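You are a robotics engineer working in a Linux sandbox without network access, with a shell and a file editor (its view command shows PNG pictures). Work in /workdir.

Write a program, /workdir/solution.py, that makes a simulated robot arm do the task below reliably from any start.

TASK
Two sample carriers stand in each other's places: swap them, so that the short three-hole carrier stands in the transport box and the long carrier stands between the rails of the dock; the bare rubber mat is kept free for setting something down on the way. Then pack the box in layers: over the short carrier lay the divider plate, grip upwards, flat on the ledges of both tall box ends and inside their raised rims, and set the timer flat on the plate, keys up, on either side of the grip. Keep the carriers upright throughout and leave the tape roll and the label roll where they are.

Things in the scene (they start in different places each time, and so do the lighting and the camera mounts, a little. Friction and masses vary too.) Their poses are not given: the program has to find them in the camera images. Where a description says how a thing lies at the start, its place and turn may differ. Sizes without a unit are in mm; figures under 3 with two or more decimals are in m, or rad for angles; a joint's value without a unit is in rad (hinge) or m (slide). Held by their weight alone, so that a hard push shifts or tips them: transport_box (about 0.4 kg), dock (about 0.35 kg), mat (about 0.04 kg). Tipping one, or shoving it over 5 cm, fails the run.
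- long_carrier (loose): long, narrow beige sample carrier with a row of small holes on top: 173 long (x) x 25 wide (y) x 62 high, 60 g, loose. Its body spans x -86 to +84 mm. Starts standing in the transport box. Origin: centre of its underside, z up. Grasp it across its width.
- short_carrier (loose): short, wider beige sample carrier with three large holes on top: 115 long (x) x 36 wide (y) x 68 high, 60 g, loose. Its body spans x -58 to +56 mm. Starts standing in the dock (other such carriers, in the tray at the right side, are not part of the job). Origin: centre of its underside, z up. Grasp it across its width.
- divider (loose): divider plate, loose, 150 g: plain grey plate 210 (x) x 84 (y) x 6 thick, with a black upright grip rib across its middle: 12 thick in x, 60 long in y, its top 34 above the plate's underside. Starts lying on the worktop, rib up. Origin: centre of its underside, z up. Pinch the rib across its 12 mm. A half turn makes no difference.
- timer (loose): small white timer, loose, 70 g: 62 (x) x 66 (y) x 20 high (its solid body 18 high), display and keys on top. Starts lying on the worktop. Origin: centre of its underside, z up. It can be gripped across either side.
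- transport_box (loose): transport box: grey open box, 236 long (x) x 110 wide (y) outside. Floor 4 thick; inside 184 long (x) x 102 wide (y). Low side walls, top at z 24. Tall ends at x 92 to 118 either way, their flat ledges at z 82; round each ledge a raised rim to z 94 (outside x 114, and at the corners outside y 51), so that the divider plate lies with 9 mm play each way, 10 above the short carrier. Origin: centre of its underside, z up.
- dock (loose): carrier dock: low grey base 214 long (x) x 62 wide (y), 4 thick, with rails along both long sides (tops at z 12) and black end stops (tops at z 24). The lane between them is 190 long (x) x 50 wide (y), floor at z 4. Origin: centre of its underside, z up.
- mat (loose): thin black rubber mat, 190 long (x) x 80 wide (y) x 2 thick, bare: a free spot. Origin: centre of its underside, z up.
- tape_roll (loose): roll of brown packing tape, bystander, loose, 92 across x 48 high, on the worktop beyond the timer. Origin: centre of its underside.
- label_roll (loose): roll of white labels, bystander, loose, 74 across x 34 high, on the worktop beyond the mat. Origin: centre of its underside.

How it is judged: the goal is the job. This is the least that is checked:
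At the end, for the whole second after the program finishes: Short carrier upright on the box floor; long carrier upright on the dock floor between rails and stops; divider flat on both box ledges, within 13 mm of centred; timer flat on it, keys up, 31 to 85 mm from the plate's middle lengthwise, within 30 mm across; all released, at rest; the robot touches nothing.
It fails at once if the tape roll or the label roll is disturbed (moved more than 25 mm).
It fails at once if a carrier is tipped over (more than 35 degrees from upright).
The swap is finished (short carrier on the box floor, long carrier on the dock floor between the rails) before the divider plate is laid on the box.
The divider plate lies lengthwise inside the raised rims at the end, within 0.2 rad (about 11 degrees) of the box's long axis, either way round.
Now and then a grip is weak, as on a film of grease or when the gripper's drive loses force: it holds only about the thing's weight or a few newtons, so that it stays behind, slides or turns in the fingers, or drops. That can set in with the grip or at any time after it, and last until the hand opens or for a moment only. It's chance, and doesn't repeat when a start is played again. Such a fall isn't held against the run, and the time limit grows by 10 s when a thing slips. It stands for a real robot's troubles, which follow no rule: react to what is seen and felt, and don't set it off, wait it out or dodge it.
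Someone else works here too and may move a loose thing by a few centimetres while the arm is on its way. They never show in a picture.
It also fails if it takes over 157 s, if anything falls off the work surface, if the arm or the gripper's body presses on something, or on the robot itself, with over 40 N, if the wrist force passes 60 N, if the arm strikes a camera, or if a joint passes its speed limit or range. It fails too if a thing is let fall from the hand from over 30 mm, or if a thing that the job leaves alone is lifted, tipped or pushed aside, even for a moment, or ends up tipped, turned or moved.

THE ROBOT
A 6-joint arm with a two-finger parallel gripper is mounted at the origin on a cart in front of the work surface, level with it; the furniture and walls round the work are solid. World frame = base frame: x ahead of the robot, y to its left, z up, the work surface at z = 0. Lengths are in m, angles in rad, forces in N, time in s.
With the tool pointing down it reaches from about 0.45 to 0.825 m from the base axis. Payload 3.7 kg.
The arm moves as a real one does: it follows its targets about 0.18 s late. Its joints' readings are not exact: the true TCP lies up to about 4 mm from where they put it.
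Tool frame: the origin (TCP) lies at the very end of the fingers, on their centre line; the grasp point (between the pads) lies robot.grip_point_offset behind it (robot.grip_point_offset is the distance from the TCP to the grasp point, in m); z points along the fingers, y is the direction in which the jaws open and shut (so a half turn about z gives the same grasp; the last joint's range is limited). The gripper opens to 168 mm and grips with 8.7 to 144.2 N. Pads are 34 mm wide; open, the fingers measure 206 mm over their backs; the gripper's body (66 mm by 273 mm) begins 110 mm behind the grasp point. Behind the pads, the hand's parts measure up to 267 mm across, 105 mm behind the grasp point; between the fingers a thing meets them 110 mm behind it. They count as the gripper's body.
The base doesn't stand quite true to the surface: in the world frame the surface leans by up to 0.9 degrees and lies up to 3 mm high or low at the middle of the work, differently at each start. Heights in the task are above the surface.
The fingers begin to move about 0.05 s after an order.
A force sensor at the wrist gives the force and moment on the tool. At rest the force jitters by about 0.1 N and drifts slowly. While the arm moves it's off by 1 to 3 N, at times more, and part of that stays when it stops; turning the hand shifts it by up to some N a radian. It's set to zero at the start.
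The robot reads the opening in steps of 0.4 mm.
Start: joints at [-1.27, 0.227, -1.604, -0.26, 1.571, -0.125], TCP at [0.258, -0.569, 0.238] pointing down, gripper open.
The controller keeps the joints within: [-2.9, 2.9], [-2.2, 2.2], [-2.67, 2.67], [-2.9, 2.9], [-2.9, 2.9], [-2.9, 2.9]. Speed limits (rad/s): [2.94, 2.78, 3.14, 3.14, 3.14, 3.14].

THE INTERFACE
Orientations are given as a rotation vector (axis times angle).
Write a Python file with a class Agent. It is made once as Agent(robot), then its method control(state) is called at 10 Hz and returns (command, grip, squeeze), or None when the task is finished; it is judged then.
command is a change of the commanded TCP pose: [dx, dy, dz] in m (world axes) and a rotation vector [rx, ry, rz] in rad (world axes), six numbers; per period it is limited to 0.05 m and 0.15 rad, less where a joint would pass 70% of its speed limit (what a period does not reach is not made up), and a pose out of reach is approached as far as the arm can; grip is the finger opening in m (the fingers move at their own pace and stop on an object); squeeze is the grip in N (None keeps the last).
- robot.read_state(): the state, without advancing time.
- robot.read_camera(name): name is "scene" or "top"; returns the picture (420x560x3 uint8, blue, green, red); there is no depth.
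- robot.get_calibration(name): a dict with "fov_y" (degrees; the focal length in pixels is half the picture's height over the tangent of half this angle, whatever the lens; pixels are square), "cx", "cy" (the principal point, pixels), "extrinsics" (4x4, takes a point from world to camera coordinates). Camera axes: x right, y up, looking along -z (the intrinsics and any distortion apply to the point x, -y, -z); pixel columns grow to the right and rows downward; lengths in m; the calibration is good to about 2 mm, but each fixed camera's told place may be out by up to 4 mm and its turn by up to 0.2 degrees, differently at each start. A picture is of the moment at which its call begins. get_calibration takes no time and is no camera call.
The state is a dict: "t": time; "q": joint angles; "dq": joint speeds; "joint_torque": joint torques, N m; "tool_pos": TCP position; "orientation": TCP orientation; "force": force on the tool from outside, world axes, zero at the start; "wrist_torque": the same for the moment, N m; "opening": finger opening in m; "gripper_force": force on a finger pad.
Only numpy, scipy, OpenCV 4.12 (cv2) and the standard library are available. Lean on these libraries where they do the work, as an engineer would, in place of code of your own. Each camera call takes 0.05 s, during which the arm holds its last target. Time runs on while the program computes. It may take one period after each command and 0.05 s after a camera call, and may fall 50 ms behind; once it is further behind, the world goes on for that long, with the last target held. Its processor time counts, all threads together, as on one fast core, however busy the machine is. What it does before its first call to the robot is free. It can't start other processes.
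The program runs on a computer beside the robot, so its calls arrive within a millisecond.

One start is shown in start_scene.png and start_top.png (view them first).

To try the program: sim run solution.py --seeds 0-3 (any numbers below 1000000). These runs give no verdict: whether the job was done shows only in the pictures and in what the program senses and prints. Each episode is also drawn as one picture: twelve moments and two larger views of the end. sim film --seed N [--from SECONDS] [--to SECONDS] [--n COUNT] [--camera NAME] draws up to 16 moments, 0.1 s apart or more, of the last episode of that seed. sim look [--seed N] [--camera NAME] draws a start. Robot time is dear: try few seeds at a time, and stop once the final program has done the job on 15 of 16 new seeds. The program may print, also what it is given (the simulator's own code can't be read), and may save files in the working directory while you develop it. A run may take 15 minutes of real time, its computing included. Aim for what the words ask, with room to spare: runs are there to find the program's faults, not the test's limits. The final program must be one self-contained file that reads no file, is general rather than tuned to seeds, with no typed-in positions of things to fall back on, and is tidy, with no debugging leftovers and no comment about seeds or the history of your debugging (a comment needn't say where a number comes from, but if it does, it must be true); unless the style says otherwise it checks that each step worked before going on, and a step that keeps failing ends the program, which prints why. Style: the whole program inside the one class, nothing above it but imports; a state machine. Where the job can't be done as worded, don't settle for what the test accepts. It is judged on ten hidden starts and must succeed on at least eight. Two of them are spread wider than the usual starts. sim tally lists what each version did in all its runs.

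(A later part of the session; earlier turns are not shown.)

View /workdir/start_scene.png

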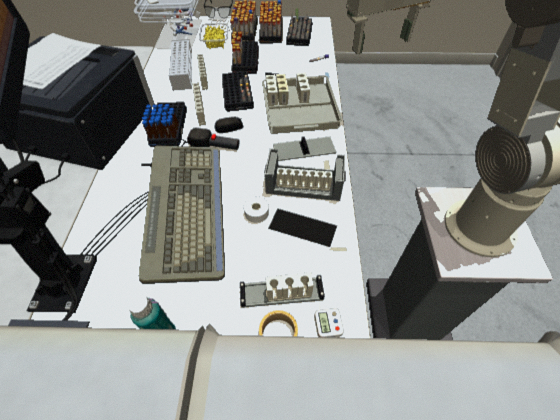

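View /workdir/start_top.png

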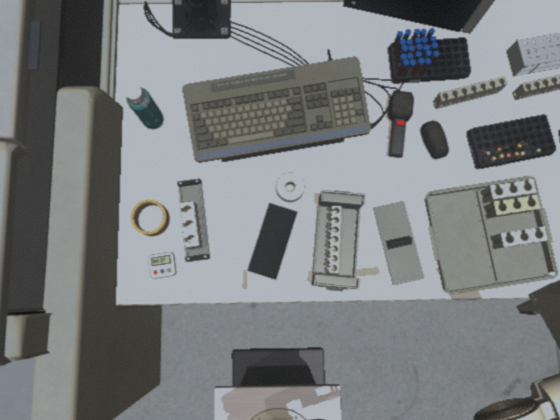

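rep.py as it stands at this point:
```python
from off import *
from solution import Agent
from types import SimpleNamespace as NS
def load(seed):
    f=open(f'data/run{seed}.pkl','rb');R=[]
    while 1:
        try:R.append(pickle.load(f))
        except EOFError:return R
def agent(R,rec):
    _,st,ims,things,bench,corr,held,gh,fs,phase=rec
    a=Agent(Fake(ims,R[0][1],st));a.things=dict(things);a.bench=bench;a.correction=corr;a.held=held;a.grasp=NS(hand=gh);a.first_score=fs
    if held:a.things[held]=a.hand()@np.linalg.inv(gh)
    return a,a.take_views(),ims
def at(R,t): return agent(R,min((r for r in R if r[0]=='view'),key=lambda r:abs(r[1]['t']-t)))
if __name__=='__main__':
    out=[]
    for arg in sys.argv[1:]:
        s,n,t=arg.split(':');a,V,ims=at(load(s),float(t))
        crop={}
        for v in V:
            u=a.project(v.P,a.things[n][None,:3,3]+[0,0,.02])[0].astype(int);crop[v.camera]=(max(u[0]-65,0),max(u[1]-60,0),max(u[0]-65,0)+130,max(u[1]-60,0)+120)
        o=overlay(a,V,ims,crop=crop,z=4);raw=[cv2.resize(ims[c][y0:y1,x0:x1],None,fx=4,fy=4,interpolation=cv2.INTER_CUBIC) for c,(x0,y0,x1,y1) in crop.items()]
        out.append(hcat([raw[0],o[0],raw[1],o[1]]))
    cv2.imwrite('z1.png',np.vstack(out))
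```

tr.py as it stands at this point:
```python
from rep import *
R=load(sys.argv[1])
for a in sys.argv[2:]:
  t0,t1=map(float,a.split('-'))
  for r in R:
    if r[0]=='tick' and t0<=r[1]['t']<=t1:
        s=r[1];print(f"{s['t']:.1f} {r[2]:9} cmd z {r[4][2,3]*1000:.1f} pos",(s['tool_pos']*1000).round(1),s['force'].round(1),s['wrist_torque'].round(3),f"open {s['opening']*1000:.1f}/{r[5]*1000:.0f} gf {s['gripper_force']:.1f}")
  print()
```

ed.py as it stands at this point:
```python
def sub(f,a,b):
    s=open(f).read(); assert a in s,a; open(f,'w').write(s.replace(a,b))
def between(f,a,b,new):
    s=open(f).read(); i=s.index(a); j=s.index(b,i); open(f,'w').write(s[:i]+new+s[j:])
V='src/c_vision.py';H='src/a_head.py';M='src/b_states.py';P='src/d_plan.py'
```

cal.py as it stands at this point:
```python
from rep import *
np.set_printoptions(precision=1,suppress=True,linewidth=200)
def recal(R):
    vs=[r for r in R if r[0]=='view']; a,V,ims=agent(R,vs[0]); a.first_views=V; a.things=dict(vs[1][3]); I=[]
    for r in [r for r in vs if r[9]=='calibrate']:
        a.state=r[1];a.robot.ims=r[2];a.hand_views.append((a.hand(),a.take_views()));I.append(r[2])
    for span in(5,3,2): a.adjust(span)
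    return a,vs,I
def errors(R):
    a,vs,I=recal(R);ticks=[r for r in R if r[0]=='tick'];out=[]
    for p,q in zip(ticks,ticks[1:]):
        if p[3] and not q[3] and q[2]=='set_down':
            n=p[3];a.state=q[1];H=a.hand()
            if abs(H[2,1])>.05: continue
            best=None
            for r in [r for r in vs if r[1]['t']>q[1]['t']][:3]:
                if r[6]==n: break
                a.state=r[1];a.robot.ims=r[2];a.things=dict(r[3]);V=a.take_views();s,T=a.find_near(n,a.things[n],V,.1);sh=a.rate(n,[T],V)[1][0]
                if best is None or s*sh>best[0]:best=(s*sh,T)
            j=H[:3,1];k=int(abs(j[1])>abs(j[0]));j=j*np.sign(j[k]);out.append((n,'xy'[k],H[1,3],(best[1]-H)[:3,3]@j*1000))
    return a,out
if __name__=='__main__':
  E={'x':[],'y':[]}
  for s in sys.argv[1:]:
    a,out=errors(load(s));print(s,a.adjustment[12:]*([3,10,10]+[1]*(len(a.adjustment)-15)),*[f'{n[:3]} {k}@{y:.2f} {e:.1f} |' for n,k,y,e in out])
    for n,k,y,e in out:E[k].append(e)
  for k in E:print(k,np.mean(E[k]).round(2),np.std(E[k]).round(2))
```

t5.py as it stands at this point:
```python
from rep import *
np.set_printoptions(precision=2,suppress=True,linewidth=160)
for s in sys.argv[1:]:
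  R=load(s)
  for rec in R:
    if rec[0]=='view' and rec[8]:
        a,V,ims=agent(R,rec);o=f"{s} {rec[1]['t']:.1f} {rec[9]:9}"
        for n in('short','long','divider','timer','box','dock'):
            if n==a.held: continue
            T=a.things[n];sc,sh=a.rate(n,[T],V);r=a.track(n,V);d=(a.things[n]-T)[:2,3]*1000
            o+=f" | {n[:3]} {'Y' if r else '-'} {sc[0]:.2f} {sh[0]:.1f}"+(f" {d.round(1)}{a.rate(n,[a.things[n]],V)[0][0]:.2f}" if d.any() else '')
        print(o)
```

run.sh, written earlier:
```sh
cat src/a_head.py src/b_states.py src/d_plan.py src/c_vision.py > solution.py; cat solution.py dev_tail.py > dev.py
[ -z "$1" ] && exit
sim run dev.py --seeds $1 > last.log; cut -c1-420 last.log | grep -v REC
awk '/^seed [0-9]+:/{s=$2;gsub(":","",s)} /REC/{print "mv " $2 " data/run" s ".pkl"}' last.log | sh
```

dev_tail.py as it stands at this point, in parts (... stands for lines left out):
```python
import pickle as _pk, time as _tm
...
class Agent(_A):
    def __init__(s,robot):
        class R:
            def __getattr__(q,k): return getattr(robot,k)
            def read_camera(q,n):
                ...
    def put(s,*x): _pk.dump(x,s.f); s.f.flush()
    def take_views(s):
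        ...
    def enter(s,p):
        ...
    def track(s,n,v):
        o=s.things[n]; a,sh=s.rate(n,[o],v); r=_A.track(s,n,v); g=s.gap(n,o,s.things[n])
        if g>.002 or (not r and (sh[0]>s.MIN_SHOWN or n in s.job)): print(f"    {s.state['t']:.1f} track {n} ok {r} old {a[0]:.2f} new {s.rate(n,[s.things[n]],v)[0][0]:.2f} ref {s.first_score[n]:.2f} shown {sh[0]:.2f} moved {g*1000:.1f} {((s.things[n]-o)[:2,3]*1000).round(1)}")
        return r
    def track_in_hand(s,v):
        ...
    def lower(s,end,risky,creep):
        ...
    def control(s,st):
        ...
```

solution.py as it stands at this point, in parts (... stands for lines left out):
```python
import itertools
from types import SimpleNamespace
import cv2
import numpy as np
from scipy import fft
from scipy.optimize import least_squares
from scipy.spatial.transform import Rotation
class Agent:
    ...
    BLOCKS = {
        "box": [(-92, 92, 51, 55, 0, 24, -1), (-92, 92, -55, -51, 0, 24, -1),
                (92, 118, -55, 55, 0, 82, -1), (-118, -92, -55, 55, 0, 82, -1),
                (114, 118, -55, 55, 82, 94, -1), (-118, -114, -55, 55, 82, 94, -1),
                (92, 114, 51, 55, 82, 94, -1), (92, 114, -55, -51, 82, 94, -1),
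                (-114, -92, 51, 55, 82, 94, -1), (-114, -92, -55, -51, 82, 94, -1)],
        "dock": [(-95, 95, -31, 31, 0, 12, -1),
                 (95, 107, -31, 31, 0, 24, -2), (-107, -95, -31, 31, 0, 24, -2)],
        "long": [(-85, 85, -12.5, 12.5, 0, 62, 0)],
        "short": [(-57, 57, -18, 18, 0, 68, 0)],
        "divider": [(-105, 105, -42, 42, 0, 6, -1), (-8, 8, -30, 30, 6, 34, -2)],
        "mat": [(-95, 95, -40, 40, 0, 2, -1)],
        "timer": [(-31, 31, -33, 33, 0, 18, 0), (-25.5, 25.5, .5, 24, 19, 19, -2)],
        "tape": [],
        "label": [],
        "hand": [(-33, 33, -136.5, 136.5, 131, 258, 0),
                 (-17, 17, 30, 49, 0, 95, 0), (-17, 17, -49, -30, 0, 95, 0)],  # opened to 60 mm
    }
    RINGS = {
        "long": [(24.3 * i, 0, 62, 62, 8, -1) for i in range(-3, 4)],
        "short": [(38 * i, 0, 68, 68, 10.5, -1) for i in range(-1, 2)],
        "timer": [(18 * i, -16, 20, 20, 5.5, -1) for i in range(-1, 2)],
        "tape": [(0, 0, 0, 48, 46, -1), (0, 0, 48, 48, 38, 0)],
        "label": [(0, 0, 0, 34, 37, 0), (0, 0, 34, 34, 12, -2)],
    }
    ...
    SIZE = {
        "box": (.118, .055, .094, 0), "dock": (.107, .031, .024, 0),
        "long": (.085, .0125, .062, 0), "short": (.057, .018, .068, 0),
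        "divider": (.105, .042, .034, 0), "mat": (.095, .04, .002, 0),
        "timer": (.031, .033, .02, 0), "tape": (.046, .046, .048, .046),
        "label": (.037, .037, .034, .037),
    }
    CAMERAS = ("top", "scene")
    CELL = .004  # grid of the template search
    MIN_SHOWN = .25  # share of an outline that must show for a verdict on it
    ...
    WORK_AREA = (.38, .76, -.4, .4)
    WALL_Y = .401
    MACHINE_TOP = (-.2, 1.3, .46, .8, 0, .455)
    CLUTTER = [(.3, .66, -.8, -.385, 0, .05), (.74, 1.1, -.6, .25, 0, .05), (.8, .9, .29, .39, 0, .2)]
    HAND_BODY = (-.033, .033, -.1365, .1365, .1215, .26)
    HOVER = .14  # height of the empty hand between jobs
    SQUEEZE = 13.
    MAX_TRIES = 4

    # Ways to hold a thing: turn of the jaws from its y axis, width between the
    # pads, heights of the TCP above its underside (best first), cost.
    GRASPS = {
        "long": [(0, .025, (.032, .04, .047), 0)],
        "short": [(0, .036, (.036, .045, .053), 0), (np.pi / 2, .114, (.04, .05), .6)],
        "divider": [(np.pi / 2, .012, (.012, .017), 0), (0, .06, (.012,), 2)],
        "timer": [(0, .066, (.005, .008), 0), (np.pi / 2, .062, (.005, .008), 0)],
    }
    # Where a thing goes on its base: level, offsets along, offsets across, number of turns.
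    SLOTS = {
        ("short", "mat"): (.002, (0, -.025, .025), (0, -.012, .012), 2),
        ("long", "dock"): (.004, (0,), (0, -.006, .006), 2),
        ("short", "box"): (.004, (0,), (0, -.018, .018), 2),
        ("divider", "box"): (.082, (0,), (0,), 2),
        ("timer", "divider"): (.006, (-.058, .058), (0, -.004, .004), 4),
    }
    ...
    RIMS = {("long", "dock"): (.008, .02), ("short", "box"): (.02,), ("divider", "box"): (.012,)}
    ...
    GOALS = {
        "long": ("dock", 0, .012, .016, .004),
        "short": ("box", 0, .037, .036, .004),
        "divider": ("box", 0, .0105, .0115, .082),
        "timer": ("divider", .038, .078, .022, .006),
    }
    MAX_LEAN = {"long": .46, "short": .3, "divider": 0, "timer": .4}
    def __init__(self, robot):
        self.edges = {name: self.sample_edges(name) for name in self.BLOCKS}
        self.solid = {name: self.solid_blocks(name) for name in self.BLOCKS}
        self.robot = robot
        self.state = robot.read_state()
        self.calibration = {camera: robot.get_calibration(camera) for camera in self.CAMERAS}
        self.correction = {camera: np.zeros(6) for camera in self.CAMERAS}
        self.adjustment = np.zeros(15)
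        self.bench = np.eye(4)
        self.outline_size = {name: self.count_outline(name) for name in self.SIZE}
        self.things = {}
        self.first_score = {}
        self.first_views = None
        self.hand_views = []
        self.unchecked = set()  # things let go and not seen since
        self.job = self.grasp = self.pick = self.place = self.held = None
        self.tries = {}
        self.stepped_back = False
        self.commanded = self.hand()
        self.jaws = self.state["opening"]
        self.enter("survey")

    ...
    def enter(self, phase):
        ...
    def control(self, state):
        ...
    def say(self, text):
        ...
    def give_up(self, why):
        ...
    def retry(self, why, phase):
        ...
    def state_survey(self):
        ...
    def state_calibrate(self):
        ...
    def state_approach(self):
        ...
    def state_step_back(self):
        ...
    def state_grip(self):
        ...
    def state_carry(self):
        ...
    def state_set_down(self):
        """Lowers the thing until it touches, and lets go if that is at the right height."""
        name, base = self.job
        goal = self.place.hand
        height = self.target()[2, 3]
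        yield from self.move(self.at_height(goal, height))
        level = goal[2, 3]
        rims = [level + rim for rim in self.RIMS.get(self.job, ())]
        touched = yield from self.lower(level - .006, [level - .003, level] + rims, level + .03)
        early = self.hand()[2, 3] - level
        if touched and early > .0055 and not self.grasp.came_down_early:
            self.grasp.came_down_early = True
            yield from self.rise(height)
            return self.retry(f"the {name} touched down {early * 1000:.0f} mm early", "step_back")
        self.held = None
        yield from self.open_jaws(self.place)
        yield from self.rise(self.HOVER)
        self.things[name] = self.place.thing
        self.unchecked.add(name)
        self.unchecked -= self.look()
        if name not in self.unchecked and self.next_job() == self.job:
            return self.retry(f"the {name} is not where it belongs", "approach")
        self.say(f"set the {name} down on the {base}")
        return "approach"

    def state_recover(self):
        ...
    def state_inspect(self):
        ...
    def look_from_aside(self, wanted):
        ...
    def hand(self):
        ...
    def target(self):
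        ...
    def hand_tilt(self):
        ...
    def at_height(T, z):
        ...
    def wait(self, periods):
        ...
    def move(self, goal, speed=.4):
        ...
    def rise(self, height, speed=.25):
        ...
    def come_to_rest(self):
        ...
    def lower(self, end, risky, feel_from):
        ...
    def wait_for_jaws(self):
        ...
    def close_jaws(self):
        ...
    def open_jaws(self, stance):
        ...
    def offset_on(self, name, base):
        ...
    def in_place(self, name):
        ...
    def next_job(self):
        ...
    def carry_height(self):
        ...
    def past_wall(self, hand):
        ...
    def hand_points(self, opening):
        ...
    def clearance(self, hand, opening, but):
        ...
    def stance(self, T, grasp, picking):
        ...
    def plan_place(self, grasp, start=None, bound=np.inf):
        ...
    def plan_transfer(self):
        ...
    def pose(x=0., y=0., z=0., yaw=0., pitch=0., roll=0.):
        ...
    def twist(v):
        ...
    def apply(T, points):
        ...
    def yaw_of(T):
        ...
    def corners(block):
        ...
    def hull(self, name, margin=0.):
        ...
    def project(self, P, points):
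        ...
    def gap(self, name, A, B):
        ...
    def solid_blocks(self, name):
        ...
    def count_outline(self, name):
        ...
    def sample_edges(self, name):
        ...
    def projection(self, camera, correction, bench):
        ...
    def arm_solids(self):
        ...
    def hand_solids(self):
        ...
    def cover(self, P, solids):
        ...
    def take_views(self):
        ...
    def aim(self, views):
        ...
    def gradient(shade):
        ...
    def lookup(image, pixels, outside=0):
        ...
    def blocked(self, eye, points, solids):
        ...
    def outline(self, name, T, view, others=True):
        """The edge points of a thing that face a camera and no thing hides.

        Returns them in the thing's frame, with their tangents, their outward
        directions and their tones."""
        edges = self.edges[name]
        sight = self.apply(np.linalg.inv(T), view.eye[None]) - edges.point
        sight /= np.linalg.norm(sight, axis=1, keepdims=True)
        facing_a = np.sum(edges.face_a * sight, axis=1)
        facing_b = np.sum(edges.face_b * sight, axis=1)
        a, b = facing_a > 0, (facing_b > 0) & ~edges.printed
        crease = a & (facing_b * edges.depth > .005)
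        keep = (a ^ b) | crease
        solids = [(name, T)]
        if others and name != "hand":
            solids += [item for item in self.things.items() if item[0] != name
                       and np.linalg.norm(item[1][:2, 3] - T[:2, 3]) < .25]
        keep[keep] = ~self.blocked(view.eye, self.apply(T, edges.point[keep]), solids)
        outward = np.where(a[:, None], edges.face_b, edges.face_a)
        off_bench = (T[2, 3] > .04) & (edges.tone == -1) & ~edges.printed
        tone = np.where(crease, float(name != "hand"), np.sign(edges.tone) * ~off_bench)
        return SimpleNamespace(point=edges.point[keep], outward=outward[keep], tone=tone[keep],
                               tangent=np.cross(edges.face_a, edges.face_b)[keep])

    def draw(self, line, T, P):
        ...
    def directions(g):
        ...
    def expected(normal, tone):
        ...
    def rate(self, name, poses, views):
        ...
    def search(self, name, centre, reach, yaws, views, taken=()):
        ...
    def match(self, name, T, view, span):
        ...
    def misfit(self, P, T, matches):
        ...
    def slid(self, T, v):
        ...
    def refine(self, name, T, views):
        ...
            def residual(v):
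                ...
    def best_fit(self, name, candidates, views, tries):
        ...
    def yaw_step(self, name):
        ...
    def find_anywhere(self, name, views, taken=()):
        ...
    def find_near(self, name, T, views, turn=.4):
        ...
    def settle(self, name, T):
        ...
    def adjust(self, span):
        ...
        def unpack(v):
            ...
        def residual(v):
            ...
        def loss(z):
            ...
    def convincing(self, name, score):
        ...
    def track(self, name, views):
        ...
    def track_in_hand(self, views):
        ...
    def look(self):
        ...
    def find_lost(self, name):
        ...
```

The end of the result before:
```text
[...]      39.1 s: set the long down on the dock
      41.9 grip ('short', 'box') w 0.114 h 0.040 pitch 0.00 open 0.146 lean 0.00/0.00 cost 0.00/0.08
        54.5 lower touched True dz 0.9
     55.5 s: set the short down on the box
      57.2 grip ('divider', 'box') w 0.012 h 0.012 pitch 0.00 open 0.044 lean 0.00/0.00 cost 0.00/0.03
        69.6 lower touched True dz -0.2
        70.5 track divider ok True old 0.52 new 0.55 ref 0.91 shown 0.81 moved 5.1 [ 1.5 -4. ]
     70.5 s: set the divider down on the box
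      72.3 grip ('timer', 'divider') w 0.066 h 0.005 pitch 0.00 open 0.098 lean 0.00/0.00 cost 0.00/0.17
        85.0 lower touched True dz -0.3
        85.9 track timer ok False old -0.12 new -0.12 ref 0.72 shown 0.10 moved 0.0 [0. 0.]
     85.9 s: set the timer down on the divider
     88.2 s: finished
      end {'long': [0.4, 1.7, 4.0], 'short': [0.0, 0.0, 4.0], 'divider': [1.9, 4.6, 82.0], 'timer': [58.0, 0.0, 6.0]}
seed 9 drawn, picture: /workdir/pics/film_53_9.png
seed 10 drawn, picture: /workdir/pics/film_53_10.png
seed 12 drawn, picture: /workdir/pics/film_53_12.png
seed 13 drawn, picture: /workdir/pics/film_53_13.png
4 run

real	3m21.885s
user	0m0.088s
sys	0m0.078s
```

```bash
cd /workdir; export OMP_NUM_THREADS=1 OPENBLAS_NUM_THREADS=1; python3 rep.py 13:box:68.8 13:box:70.9 13:box:79.2 13:box:86.3
```

View /workdir/z1.png

View /workdir/pics/film_53_10.png

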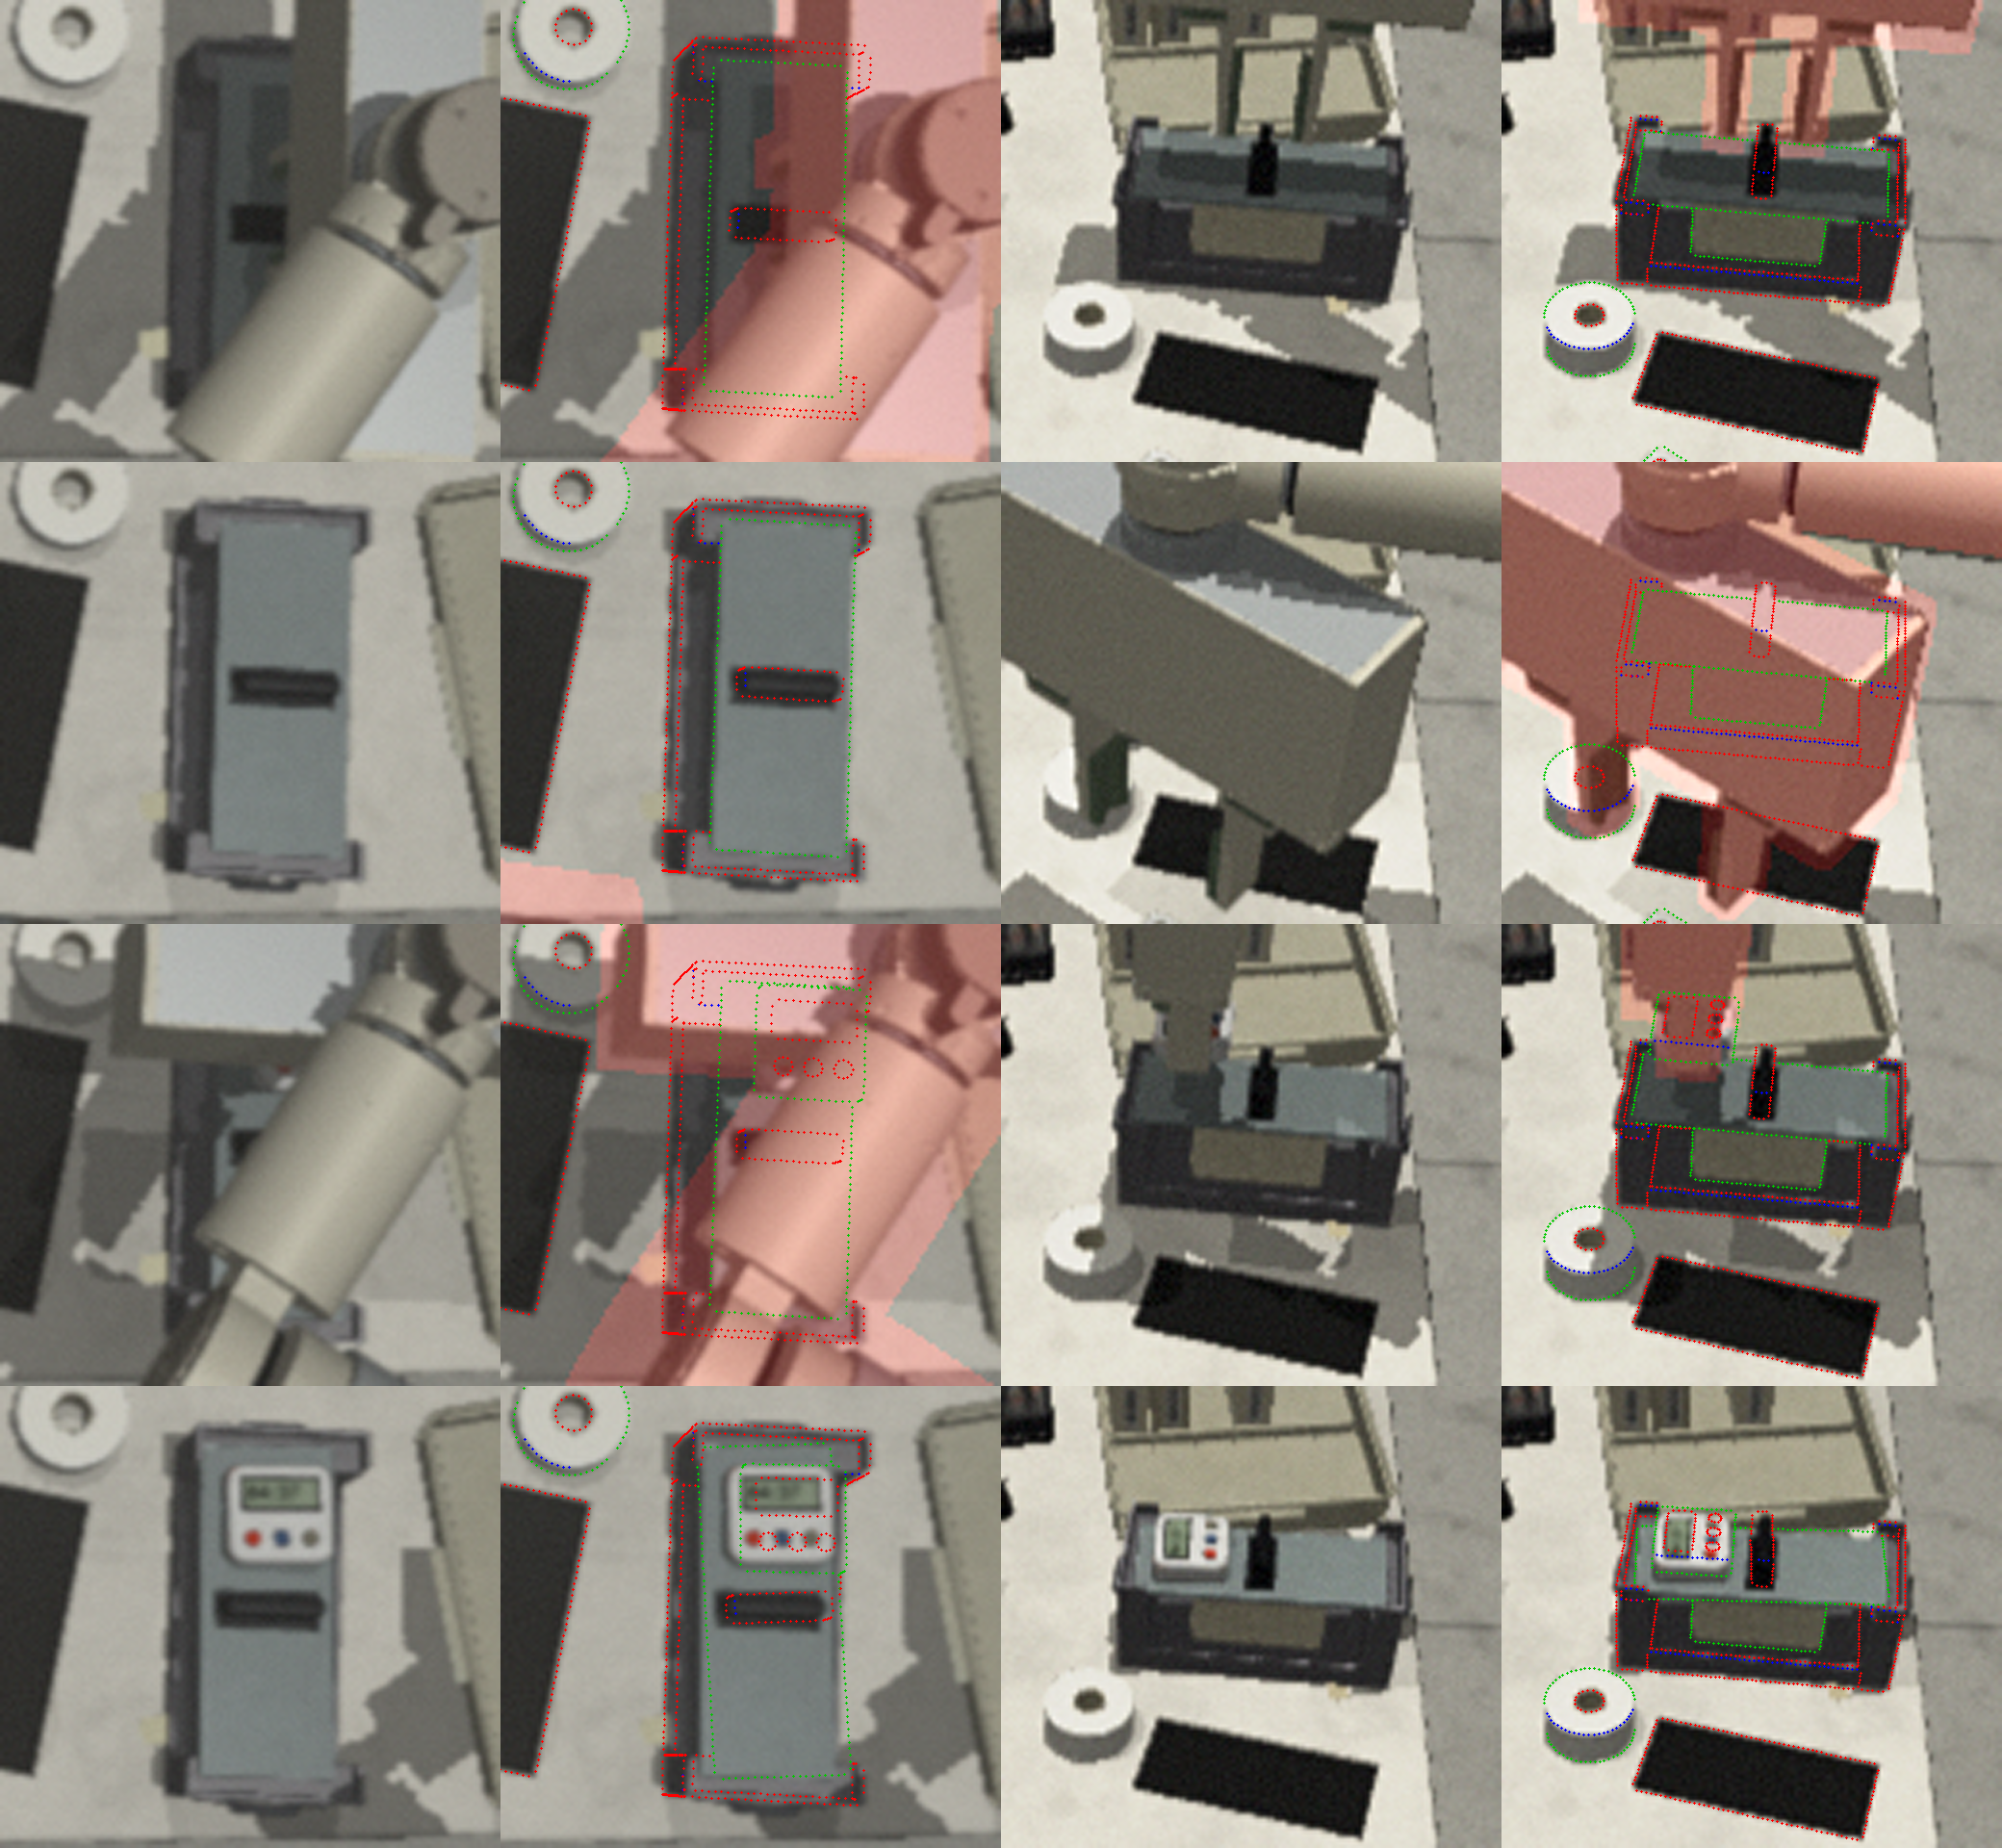

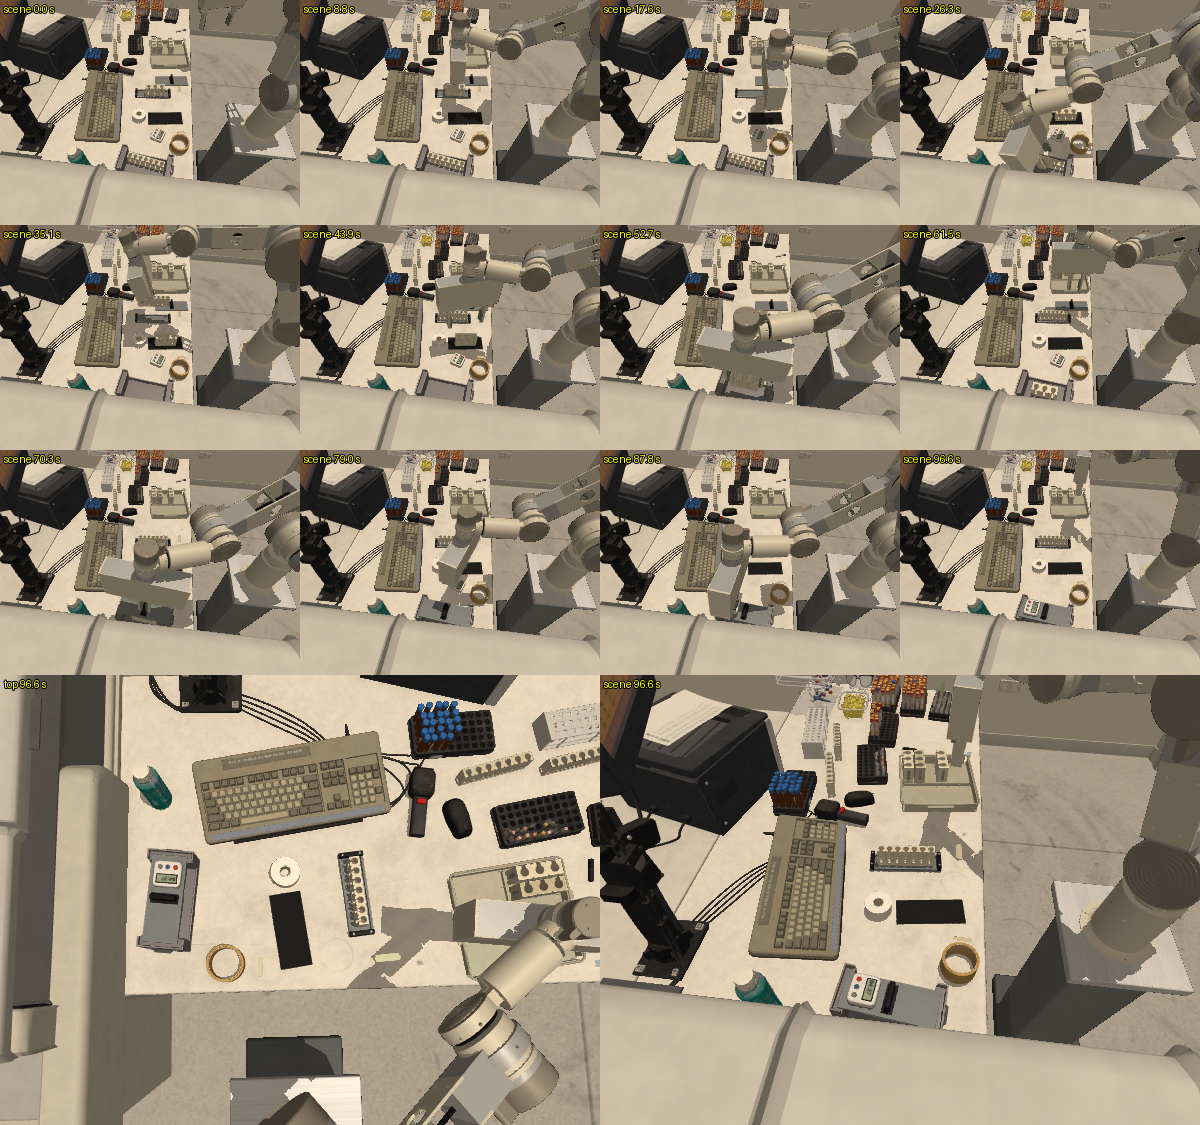

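```bash
cd /workdir; export OMP_NUM_THREADS=1 OPENBLAS_NUM_THREADS=1; python3 tr.py 13 81.9-83.8 | cut -c1-140; python3 - <<'E'
from ed import *
sub(V,'''        keep = (a ^ b) | crease
''','''        # Off the bench, a grey thing is told by its top face, light or dark.
        off_bench = (T[2, 3] > .04) & (edges.tone == -1) & ~edges.printed
        keep = np.where(off_bench, edges.depth > 0, (a ^ b) | crease)
''')
sub(V,'''        off_bench = (T[2, 3] > .04) & (edges.tone == -1) & ~edges.printed
        tone =''','''        tone =''')
sub(M,'self.lower(level - .006, [level - .003, level] + rims, level + .03)','self.lower(level - .004, [level - .002, level] + rims, level + .03)')
sub(M,'''        self.held = None
        yield from self.open_jaws(self.place)''','''        # Ease off first, so that fingertips resting on the base cannot drag it.
        yield from self.move(self.at_height(goal, self.target()[2, 3] + .0007))
        self.held = None
        yield from self.open_jaws(self.place)''')
sub(H,'(.005, .008)','(.006, .009)')
sub('dev_tail.py','.006*bool','.004*bool')
sub('dev_tail.py',"g>.002 or (not r and (sh[0]>s.MIN_SHOWN or n in s.job))","g>.004 or (not r and (sh[0]>.5))")
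E
sh run.sh; python3 cal.py 9 10 12 13;  python3 t5.py 13 12 | awk '$2>66' | cut -c1-220; time sh run.sh 100-107
```

```text
82.0 set_down  cmd z 90.3 pos [ 561.7 -298.    93.1] [ 1.  -0.5 -0.6] [0.009 0.013 0.012] open 65.8/0 gf 13.0
82.1 set_down  cmd z 89.6 pos [ 561.7 -298.    92.4] [ 0.4 -0.8 -0.6] [-0.001  0.025  0.014] open 65.8/0 gf 13.0
82.2 set_down  cmd z 88.9 pos [ 561.8 -297.9   91.6] [ 0.9 -0.9 -0.9] [-0.019  0.011  0.025] open 65.8/0 gf 13.0
82.3 set_down  cmd z 88.2 pos [ 561.8 -297.9   90.9] [ 1.1 -0.8 -0.9] [-0.006  0.002  0.026] open 65.8/0 gf 13.0
82.4 set_down  cmd z 87.5 pos [ 561.8 -297.9   90.2] [ 1.  -0.6  0. ] [0.004 0.004 0.015] open 65.8/0 gf 13.0
82.5 set_down  cmd z 86.8 pos [ 562.  -298.    89.7] [ 0.8 -0.5  1.7] [0.149 0.036 0.016] open 65.8/0 gf 13.0
82.6 set_down  cmd z 86.1 pos [ 562.  -298.    89.1] [ 0.9 -0.5  1.4] [0.074 0.005 0.014] open 65.8/0 gf 13.0
82.7 set_down  cmd z 85.4 pos [ 561.9 -297.9   88.3] [ 0.5 -0.8  1.6] [-0.076  0.023  0.019] open 65.8/0 gf 13.0
82.8 set_down  cmd z 84.7 pos [ 561.9 -297.9   87.5] [ 0.8 -1.1  1.2] [-0.082 -0.011  0.023] open 65.8/0 gf 13.0
82.9 set_down  cmd z 84.0 pos [ 561.8 -297.9   86.8] [ 0.5 -1.5  1.1] [-0.077 -0.005  0.026] open 65.8/0 gf 13.0
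83.0 set_down  cmd z 83.6 pos [ 561.8 -297.9   86.1] [ 0.3 -1.4  0.8] [-0.073  0.009  0.02 ] open 65.8/0 gf 13.0
83.1 set_down  cmd z 85.5 pos [ 561.9 -297.9   85.5] [-0.2 -0.1  6.9] [0.445 0.226 0.033] open 65.8/0 gf 15.9
83.2 set_down  cmd z 85.5 pos [ 562.2 -298.1   85.5] [-0.2 -0.7  7.2] [0.352 0.238 0.03 ] open 65.8/0 gf 16.4
83.3 set_down  cmd z 85.5 pos [ 562.2 -298.1   85.5] [ 0.9 -1.   5.8] [ 0.224 -0.002  0.023] open 65.8/0 gf 16.1
83.4 set_down  cmd z 85.5 pos [ 561.9 -297.9   85.5] [ 0.6 -0.7  3.9] [ 0.15  -0.036  0.003] open 65.8/94 gf 15.0
83.5 set_down  cmd z 85.5 pos [ 561.6 -297.7   85.5] [ 0.4 -1.8  2.7] [-0.22   0.082  0.032] open 69.2/94 gf 1.3
83.6 set_down  cmd z 85.5 pos [ 561.4 -297.6   85.6] [ 0.4 -2.1  1.5] [-0.211  0.073  0.05 ] open 83.0/94 gf 0.7
83.7 set_down  cmd z 85.5 pos [ 561.4 -297.5   85.6] [ 0.5 -1.1  0.4] [-0.039  0.013  0.023] open 92.4/94 gf 0.1
83.8 set_down  cmd z 89.2 pos [ 561.3 -297.5   85.7] [ 0.2 -0.8 -0.2] [-0.018  0.009  0.036] open 93.9/94 gf 0.0

9 [-4.  -1.2  4. ] sho y@0.25 2.0 | lon y@0.13 1.1 | sho y@-0.02 -0.1 | div x@-0.02 -0.9 | tim y@-0.03 -0.7 |
10 [-1.8  5.   3.5] sho y@0.00 0.5 | lon y@-0.17 -0.3 | sho x@0.30 0.8 | div x@0.30 2.1 |
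12 [-1.5 -4.6 -3. ] sho x@0.33 0.8 | lon y@-0.17 -0.6 | sho x@-0.04 1.1 | div x@-0.04 1.1 | tim y@-0.05 -0.4 |
13 [-2.5  6.1  1.6] sho y@-0.12 -1.0 | lon y@0.18 1.7 | sho y@-0.29 -0.9 | div x@-0.29 2.3 | tim y@-0.30 9.9 |
x 1.04 0.98
y 0.92 2.88
13 68.8 set_down  | sho Y 0.67 0.3 | lon Y 0.67 1.6 | div Y 0.54 1.1 [ 1.6 -3.4]0.58 | tim Y 0.74 2.2 | box Y 0.52 0.9 | doc Y 0.68 1.7
13 70.9 approach  | sho - 0.00 0.0 | lon Y 0.68 1.6 | div Y 0.77 0.9 | tim Y 0.68 1.2 | box Y 0.50 0.5 | doc Y 0.67 1.6
13 79.2 carry     | sho Y 0.67 0.3 | lon Y 0.67 1.6 | div Y 0.72 0.8 | box Y 0.51 0.7 | doc Y 0.68 1.7
13 84.4 set_down  | sho Y 0.55 0.3 | lon Y 0.67 1.6 | div Y 0.55 0.8 [ 1.9 14.4]0.71 | tim - 0.34 0.3 | box Y 0.51 0.7 | doc Y 0.68 1.7
13 86.3 inspect   | sho Y 0.57 0.3 | lon Y 0.67 1.6 | div Y 0.67 1.6 [0.6 3.7]0.78 | tim Y 0.28 2.1 [1.8 9.3]0.79 | box Y 0.50 1.3 | doc Y 0.68 1.7
12 70.5 set_down  | sho Y 0.44 0.3 | lon Y 0.68 1.2 | div Y 0.61 0.8 | tim Y 0.69 1.0 | box Y 0.68 0.7 | doc Y 0.73 1.2
12 72.3 approach  | sho Y 0.41 0.3 | lon Y 0.67 1.6 | div Y 0.81 1.8 [-0.4  2.6]0.86 | tim Y 0.65 1.3 | box Y 0.54 1.3 | doc Y 0.67 1.1
12 81.6 carry     | sho Y 0.43 0.3 | lon Y 0.68 1.0 | div Y 0.63 0.8 | box Y 0.67 0.6 | doc Y 0.78 0.7
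12 85.9 set_down  | sho Y 0.45 0.3 | lon Y 0.68 1.0 | div Y 0.61 0.7 | tim - -0.12 0.1 | box Y 0.69 0.6 | doc Y 0.78 0.7
12 88.2 inspect   | sho Y 0.39 0.3 | lon Y 0.69 1.6 | div Y 0.79 1.7 [-0.3  2.5]0.85 | tim Y 0.78 2.1 | box Y 0.53 1.3 | doc Y 0.73 1.2
seed 100: ran (90.23 s, 4.83 s of it while the program computed)
  peaks (forces smoothed over 0.04 s; joint_speed as a share of its limit): {'wrist_N': 23.74, 'joint_speed': 0.36}
  printed:
      cal [0.8, 0.1, 0.1, 0.0, -0.9, 0.4, -0.2, 0.6, 1.0, 0.5, 0.3, -0.3, -1.1, -0.5, 0.2] {'mat': (0.52, 0.056, 2.75, 0.94), 'divider': (0.43, -0.107, 1.77, 0.89), 'box': (0.54, 0.199, 3.0, 0.65), 'dock': (0.56, -0.281, 0.13, 0.78), 'timer': (0.69, -0.102, 1.52, 0.73), 'tape': (0.57, -0.102, -0.0, 0.81), 'label': (0.65, 0.002, -0.0, 0.61), 'long': (0.54, 0.196, -3.02, 0.62), 'short': (0.55, -0.284, 0.09, 0.58)}
      8.1 grip ('short', 'mat') w 0.036 h 0.036 pitch 0.00 open 0.068 lean 0.00/0.00 cost 0.00/0.05
        19.3 lower touched True dz 1.6
     20.6 s: set the short down on the mat
      22.2 grip ('long', 'dock') w 0.025 h 0.032 pitch 0.00 open 0.057 lean 0.00/0.00 cost 0.00/0.00
        36.3 lower touched False dz -2.8
        37.6 track long ok False old 0.41 new 0.41 ref 0.62 shown 0.76 moved 0.0 [0. 0.]
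     37.6 s: set the long down on the dock
      39.7 grip ('short', 'box') w 0.036 h 0.036 pitch 0.00 open 0.068 lean 0.00/0.00 cost 0.00/0.03
        51.7 lower touched True dz 0.4
     52.9 s: set the short down on the box
      55.0 grip ('divider', 'box') w 0.012 h 0.012 pitch 0.00 open 0.044 lean 0.00/0.00 cost 0.00/0.12
        67.9 lower touched True dz 0.4
     68.9 s: set the divider down on the box
      71.5 grip ('timer', 'divider') w 0.062 h 0.006 pitch 0.00 open 0.094 lean 0.00/0.00 cost 0.02/0.01
     77.1 s: weak grip on the timer, gripping again
        84.1 lower touched True dz 1.8
     85.1 s: set the timer down on the divider
     88.6 s: finished
      end {'long': [0.2, 3.4, 4.0], 'short': [0.1, 0.7, 4.0], 'divider': [0.0, 0.0, 82.0], 'timer': [57.5, 0.6, 6.0]}
seed 101: ran (89.6 s, 4.9 s of it while the program computed)
  peaks (forces smoothed over 0.04 s; joint_speed as a share of its limit): {'wrist_N': 12.69, 'joint_speed': 0.37}
  printed:
      cal [-0.5, 0.3, -0.3, 0.5, -0.2, 0.3, -0.9, -0.6, 0.9, -0.1, 0.9, 0.3, -1.3, -0.5, -0.9] {'mat': (0.5, 0.271, 0.28, 0.93), 'divider': (0.52, 0.104, -0.0, 0.91), 'box': (0.53, -0.309, 0.03, 0.72), 'dock': (0.59, -0.03, 3.1, 0.63), 'timer': (0.42, -0.091, -2.25, 0.75), 'tape': (0.51, -0.163, 0.0, 0.75), 'label': (0.64, 0.309, 0.0, 0.53), 'long': (0.53, -0.322, 0.05, 0.62), 'short': (0.59, -0.031, 3.11, 0.61)}
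      7.1 grip ('short', 'mat') w 0.036 h 0.036 pitch 0.00 open 0.068 lean 0.00/0.00 cost 0.00/0.18
        18.6 lower touched True dz -0.6
     19.9 s: set the short down on the mat
      22.9 grip ('long', 'dock') w 0.025 h 0.032 pitch 0.00 open 0.057 lean 0.00/0.00 cost 0.00/0.01
        36.1 lower touched True dz 0.2
     37.5 s: set the long down on the dock
      39.4 grip ('short', 'box') w 0.036 h 0.036 pitch 0.00 open 0.068 lean 0.00/0.00 cost 0.00/0.03
     44.7 s: weak grip on the short, gripping again
        54.1 lower touched True dz 0.6
     55.3 s: set the short down on the box
      58.0 grip ('divider', 'box') w 0.012 h 0.012 pitch 0.00 open 0.044 lean 0.00/0.00 cost 0.00/0.00
        70.9 lower touched True dz 0.0
     71.9 s: set the divider down on the box
      73.9 grip ('timer', 'divider') w 0.066 h 0.006 pitch 0.00 open 0.088 lean 0.00/0.00 cost 0.10/0.09
        84.9 lower touched True dz 0.1
     85.9 s: set the timer down on the divider
     87.8 s: finished
      end {'long': [0.0, 0.0, 4.0], 'short': [1.2, 3.2, 4.0], 'divider': [0.6, 2.4, 82.0], 'timer': [58.1, 1.3, 6.0]}
seed 102: ran (90.73 s, 4.73 s of it while the program computed)
  peaks (forces smoothed over 0.04 s; joint_speed as a share of its limit): {'wrist_N': 15.99, 'joint_speed': 0.53}; upsets: ['divider was moved 26 mm at 3.0 s']
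  printed:
      cal [-0.8, 1.0, 0.2, 1.0, 0.0, 0.1, -0.2, 0.2, 0.2, -0.3, 0.3, 0.2, -1.2, 1.1, 0.0] {'mat': (0.53, -0.118, 0.08, 0.94), 'divider': (0.49, -0.009, 0.15, 0.92), 'box': (0.49, -0.298, 3.08, 0.56), 'dock': (0.52, 0.289, 0.02, 0.65), 'timer': (0.63, 0.175, 1.9, 0.73), 'tape': (0.51, 0.12, 0.0, 0.81), 'label': (0.68, -0.113, 0.0, 0.71), 'long': (0.49, -0.323, 3.13, 0.65), 'short': (0.5, 0.287, 0.03, 0.61)}
        8.1 track divider ok True old -0.03 new 0.85 ref 0.92 shown 0.93 moved 26.5 [-25.2   8. ]
      8.1 grip ('short', 'mat') w 0.114 h 0.040 pitch 0.00 open 0.146 lean 0.00/0.00 cost 0.00/0.01
        19.5 lower touched True dz 1.0
     20.7 s: set the short down on the mat
      23.3 grip ('long', 'dock') w 0.025 h 0.032 pitch 0.00 open 0.057 lean 0.00/0.12 cost 0.00/2.07
        37.7 lower touched True dz -1.3
     40.2 s: set the long down on the dock
      42.5 grip ('short', 'box') w 0.036 h 0.036 pitch 0.00 open 0.068 lean 0.00/0.00 cost 0.00/0.01
        54.5 lower touched True dz 0.4
     55.8 s: set the short down on the box
      58.3 grip ('divider', 'box') w 0.012 h 0.012 pitch 0.00 open 0.044 lean 0.00/0.00 cost 0.00/0.02
        66.7 track short ok False old 0.33 new 0.33 ref 0.61 shown 0.80 moved 0.0 [0. 0.]
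        70.8 lower touched True dz 0.4
     71.8 s: set the divider down on the box
      74.4 grip ('timer', 'divider') w 0.066 h 0.006 pitch 0.00 open 0.098 lean 0.00/0.00 cost 0.00/0.12
        86.3 lower touched True dz 1.1
     87.3 s: set the timer down on the divider
     89.2 s: finished
      end {'long': [1.6, 4.9, 4.0], 'short': [0.0, 0.0, 4.0], 'divider': [2.3, 1.0, 82.0], 'timer': [55.6, 0.1, 6.0]}
seed 103: ran (94.06 s, 6.26 s of it while the program computed)
  peaks (forces smoothed over 0.04 s; joint_speed as a share of its limit): {'wrist_N': 22.32, 'joint_speed': 0.51}; upsets: ['divider was moved 18 mm at 2.8 s']
  printed:
      cal [-1.6, -0.0, -0.1, 0.4, 0.9, -0.0, 0.3, 0.7, -0.2, 0.4, 0.2, 0.3, -1.0, 0.3, -0.5] {'mat': (0.54, 0.269, -0.01, 0.93), 'divider': (0.61, -0.257, 1.01, 0.88), 'box': (0.6, 0.004, 0.11, 0.56), 'dock': (0.55, 0.136, -3.1, 0.76), 'timer': (0.45, -0.332, -0.1, 0.64), 'tape': (0.46, -0.208, 0.0, 0.71), 'label': (0.68, 0.259, 0.0, 0.56), 'long': (0.6, -0.0, 0.1, 0.59), 'short': (0.53, 0.133, -3.12, 0.54)}
        7.4 track divider ok True old 0.06 new 0.88 ref 0.88 shown 1.52 moved 17.9 [ -0.2 -17.9]
      7.4 step_back
      11.4 grip ('short', 'mat') w 0.036 h 0.036 pitch 0.00 open 0.068 lean 0.00/0.00 cost 0.00/0.15
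        22.2 lower touched True dz -0.2
     23.5 s: set the short down on the mat
      25.5 grip ('long', 'dock') w 0.025 h 0.032 pitch 0.00 open 0.057 lean 0.00/0.00 cost 0.00/0.01
        38.6 lower touched True dz -0.2
     39.9 s: set the long down on the dock
      41.4 step_back
      45.4 grip ('short', 'box') w 0.036 h 0.036 pitch 0.00 open 0.068 lean 0.00/0.00 cost 0.00/0.01
        58.0 lower touched True dz 0.5
     59.2 s: set the short down on the box
      61.2 grip ('divider', 'box') w 0.012 h 0.012 pitch 0.00 open 0.044 lean 0.00/0.00 cost 0.00/0.09
        73.9 lower touched True dz -0.5
     74.9 s: set the divider down on the box
      76.9 grip ('timer', 'divider') w 0.062 h 0.006 pitch 0.00 open 0.094 lean 0.00/0.00 cost 0.00/0.18
        89.3 lower touched True dz -0.4
     90.3 s: set the timer down on the divider
     92.3 s: finished
      end {'long': [0.4, 2.3, 4.0], 'short': [0.0, 0.0, 4.0], 'divider': [0.0, 0.0, 82.0], 'timer': [58.0, 0.0, 6.0]}
seed 104: ran (86.23 s, 4.93 s of it while the program computed)
  peaks (forces smoothed over 0.04 s; joint_speed as a share of its limit): {'wrist_N': 10.38, 'joint_speed': 0.37}
  printed:
      cal [-0.0, -0.7, -0.2, -0.3, -0.0, 0.3, -0.3, -0.1, 0.5, 0.3, 0.3, 0.2, -0.8, 0.2, 0.6] {'mat': (0.54, -0.002, 0.22, 0.94), 'divider': (0.5, -0.302, -0.0, 0.9), 'box': (0.57, -0.167, 3.03, 0.73), 'dock': (0.54, 0.267, 3.12, 0.71), 'timer': (0.55, 0.088, 0.97, 0.74), 'tape': (0.45, 0.162, -0.0, 0.81), 'label': (0.68, 0.031, 0.0, 0.72), 'long': (0.57, -0.151, 3.0, 0.69), 'short': (0.54, 0.269, -3.14, 0.56)}
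      7.1 grip ('short', 'mat') w 0.036 h 0.036 pitch 0.00 open 0.072 lean 0.03/0.00 cost 0.48/0.02
        18.9 lower touched True dz -0.7
     20.1 s: set the short down on the mat
      21.6 grip ('long', 'dock') w 0.025 h 0.032 pitch 0.00 open 0.057 lean 0.00/0.00 cost 0.00/0.16
        35.0 lower touched True dz 2.2
     36.3 s: set the long down on the dock
      38.3 grip ('short', 'box') w 0.036 h 0.036 pitch 0.00 open 0.068 lean 0.00/0.00 cost 0.00/0.03
        50.7 lower touched True dz -1.1
     52.0 s: set the short down on the box
      54.7 grip ('divider', 'box') w 0.012 h 0.012 pitch 0.00 open 0.044 lean 0.00/0.00 cost 0.00/0.01
        67.0 lower touched True dz 0.5
     68.0 s: set the divider down on the box
      70.1 grip ('timer', 'divider') w 0.062 h 0.006 pitch 0.00 open 0.094 lean 0.00/0.00 cost 0.00/0.05
        81.6 lower touched True dz -1.3
     82.6 s: set the timer down on the divider
     84.6 s: finished
      end {'long': [1.5, 5.1, 4.0], 'short': [0.0, 0.0, 4.0], 'divider': [0.0, 0.0, 82.0], 'timer': [58.0, 0.0, 6.0]}
seed 105: ran (88.48 s, 4.78 s of it while the program computed)
  peaks (forces smoothed over 0.04 s; joint_speed as a share of its limit): {'wrist_N': 23.21, 'joint_speed': 0.51}; upsets: ['divider was moved 29 mm at 2.6 s']
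  printed:
      cal [-1.2, 0.6, -0.3, 0.7, 0.8, -0.7, -0.3, 1.2, 0.9, 1.2, 0.4, 0.8, -0.2, -0.3, 0.7] {'mat': (0.54, 0.165, 0.32, 0.94), 'divider': (0.49, -0.157, -3.14, 0.89), 'box': (0.59, -0.019, -3.14, 0.63), 'dock': (0.56, -0.283, 0.01, 0.74), 'timer': (0.43, 0.251, -1.4, 0.72), 'tape': (0.55, 0.277, 0.0, 0.8), 'label': (0.67, 0.216, 0.0, 0.55), 'long': (0.59, -0.029, 3.09, 0.24), 'short': (0.57, -0.286, 0.0, 0.55)}
        7.8 track divider ok True old -0.09 new 0.79 ref 0.89 shown 1.54 moved 29.3 [22.  18.9]
        7.8 track long ok True old 0.23 new 0.57 ref 0.24 shown 1.82 moved 8.7 [0.5 6.4]
      7.8 grip ('short', 'mat') w 0.036 h 0.036 pitch 0.00 open 0.068 lean 0.00/0.00 cost 0.00/0.03
        19.3 lower touched True dz 0.7
     20.6 s: set the short down on the mat
      22.1 grip ('long', 'dock') w 0.025 h 0.032 pitch 0.00 open 0.057 lean 0.00/0.00 cost 0.00/0.00
        35.5 lower touched True dz -0.4
     36.9 s: set the long down on the dock
      39.2 grip ('short', 'box') w 0.036 h 0.036 pitch 0.00 open 0.068 lean 0.00/0.00 cost 0.00/0.03
        51.5 lower touched True dz -0.4
     52.8 s: set the short down on the box
      55.5 grip ('divider', 'box') w 0.012 h 0.012 pitch 0.00 open 0.044 lean 0.00/0.00 cost 0.00/0.00
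        67.8 lower touched True dz -0.1
     68.8 s: set the divider down on the box
      71.3 grip ('timer', 'divider') w 0.062 h 0.006 pitch 0.00 open 0.094 lean 0.00/0.00 cost 0.00/0.02
        82.9 lower touched True dz -0.8
     83.9 s: set the timer down on the divider
     86.8 s: finished
      end {'long': [0.0, 0.0, 4.0], 'short': [0.0, 0.5, 4.0], 'divider': [0.0, 0.0, 82.0], 'timer': [58.0, 0.0, 6.0]}
seed 106: ran (90.32 s, 5.12 s of it while the program computed)
  peaks (forces smoothed over 0.04 s; joint_speed as a share of its limit): {'wrist_N': 25.34, 'joint_speed': 0.53}
  printed:
      cal [0.3, -0.2, -0.3, -0.1, -0.3, -0.1, -0.7, 0.4, 0.7, 0.3, 0.9, 0.2, -1.4, 0.8, -0.2] {'mat': (0.54, 0.13, 3.01, 0.94), 'divider': (0.5, -0.028, 0.2, 0.88), 'box': (0.59, -0.311, -0.01, 0.62), 'dock': (0.51, -0.178, 3.05, 0.72), 'timer': (0.61, 0.331, 1.48, 0.7), 'tape': (0.49, 0.324, -0.0, 0.78), 'label': (0.69, 0.122, -0.0, 0.77), 'long': (0.59, -0.328, -0.05, 0.7), 'short': (0.52, -0.179, 3.02, 0.56)}
      7.5 grip ('short', 'mat') w 0.036 h 0.036 pitch 0.00 open 0.068 lean 0.00/0.00 cost 0.00/0.00
        18.7 lower touched True dz 0.3
     20.0 s: set the short down on the mat
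      22.6 grip ('long', 'dock') w 0.025 h 0.032 pitch 0.00 open 0.057 lean 0.00/0.00 cost 0.00/0.00
        35.9 lower touched True dz -0.3
     37.2 s: set the long down on the dock
      39.3 grip ('short', 'box') w 0.036 h 0.036 pitch 0.00 open 0.068 lean 0.00/0.00 cost 0.00/0.01
        52.5 lower touched True dz 0.0
     53.8 s: set the short down on the box
      56.3 grip ('divider', 'box') w 0.012 h 0.012 pitch 0.00 open 0.044 lean 0.00/0.00 cost 0.00/0.02
        69.0 lower touched True dz 0.1
     70.0 s: set the divider down on the box
      73.2 grip ('timer', 'divider') w 0.066 h 0.006 pitch 0.00 open 0.088 lean 0.00/0.00 cost 0.10/0.17
        85.8 lower touched True dz -1.0
     86.8 s: set the timer down on the divider
     88.7 s: finished
      end {'long': [0.1, 3.0, 4.0], 'short': [0.0, 0.0, 4.0], 'divider': [0.0, 0.0, 82.0], 'timer': [58.0, 0.0, 6.0]}
seed 107: ran (88.49 s, 5.79 s of it while the program computed)
  peaks (forces smoothed over 0.04 s; joint_speed as a share of its limit): {'wrist_N': 25.92, 'joint_speed': 0.63}
  printed:
      cal [0.2, 0.5, -0.3, 0.5, -0.3, 0.1, -0.9, 0.0, 0.3, 0.3, 1.0, 0.3, -0.9, -0.3, -0.0] {'mat': (0.51, 0.002, 2.89, 0.94), 'divider': (0.6, 0.162, 1.42, 0.92), 'box': (0.49, -0.291, 0.07, 0.64), 'dock': (0.52, -0.161, 0.15, 0.73), 'timer': (0.44, 0.257, -3.04, 0.71), 'tape': (0.44, 0.135, 0.0, 0.77), 'label': (0.66, -0.037, 0.0, 0.58), 'long': (0.49, -0.276, 0.04, 0.69), 'short': (0.51, -0.161, 0.14, 0.67)}
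      8.0 grip ('short', 'mat') w 0.036 h 0.036 pitch 0.00 open 0.068 lean 0.00/0.00 cost 0.00/0.04
        19.0 lower touched True dz -0.3
     20.3 s: set the short down on the mat
      22.4 grip ('long', 'dock') w 0.025 h 0.032 pitch 0.00 open 0.057 lean 0.00/0.00 cost 0.00/0.01
        35.5 lower touched True dz -0.3
     36.8 s: set the long down on the dock
      38.6 grip ('short', 'box') w 0.036 h 0.036 pitch 0.00 open 0.068 lean 0.00/0.00 cost 0.00/0.03
        51.1 lower touched True dz 0.6
        52.3 track short ok True old 0.53 new 0.57 ref 0.67 shown 0.83 moved 4.5 [-1.4 -2.8]
     52.3 s: set the short down on the box
      54.9 grip ('divider', 'box') w 0.012 h 0.012 pitch 0.00 open 0.044 lean 0.00/0.00 cost 0.00/0.13
        67.8 lower touched True dz 1.0
     68.8 s: set the divider down on the box
      71.8 grip ('timer', 'divider') w 0.062 h 0.006 pitch 0.00 open 0.094 lean 0.00/0.00 cost 0.00/0.15
        83.9 lower touched True dz 0.8
     84.9 s: set the timer down on the divider
     86.8 s: finished
      end {'long': [0.4, 2.6, 4.0], 'short': [1.6, 4.7, 4.0], 'divider': [1.9, 3.6, 82.0], 'timer': [58.0, 0.0, 6.0]}
seed 100 drawn, picture: /workdir/pics/film_61_100.png
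seed 101 drawn, picture: /workdir/pics/film_61_101.png
seed 102 drawn, picture: /workdir/pics/film_61_102.png
seed 103 drawn, picture: /workdir/pics/film_61_103.png
seed 104 drawn, picture: /workdir/pics/film_61_104.png
seed 105 drawn, picture: /workdir/pics/film_61_105.png
seed 106 drawn, picture: /workdir/pics/film_61_106.png
seed 107 drawn, picture: /workdir/pics/film_61_107.png
8 run

real	7m7.231s
user	0m0.119s
sys	0m0.082s
```

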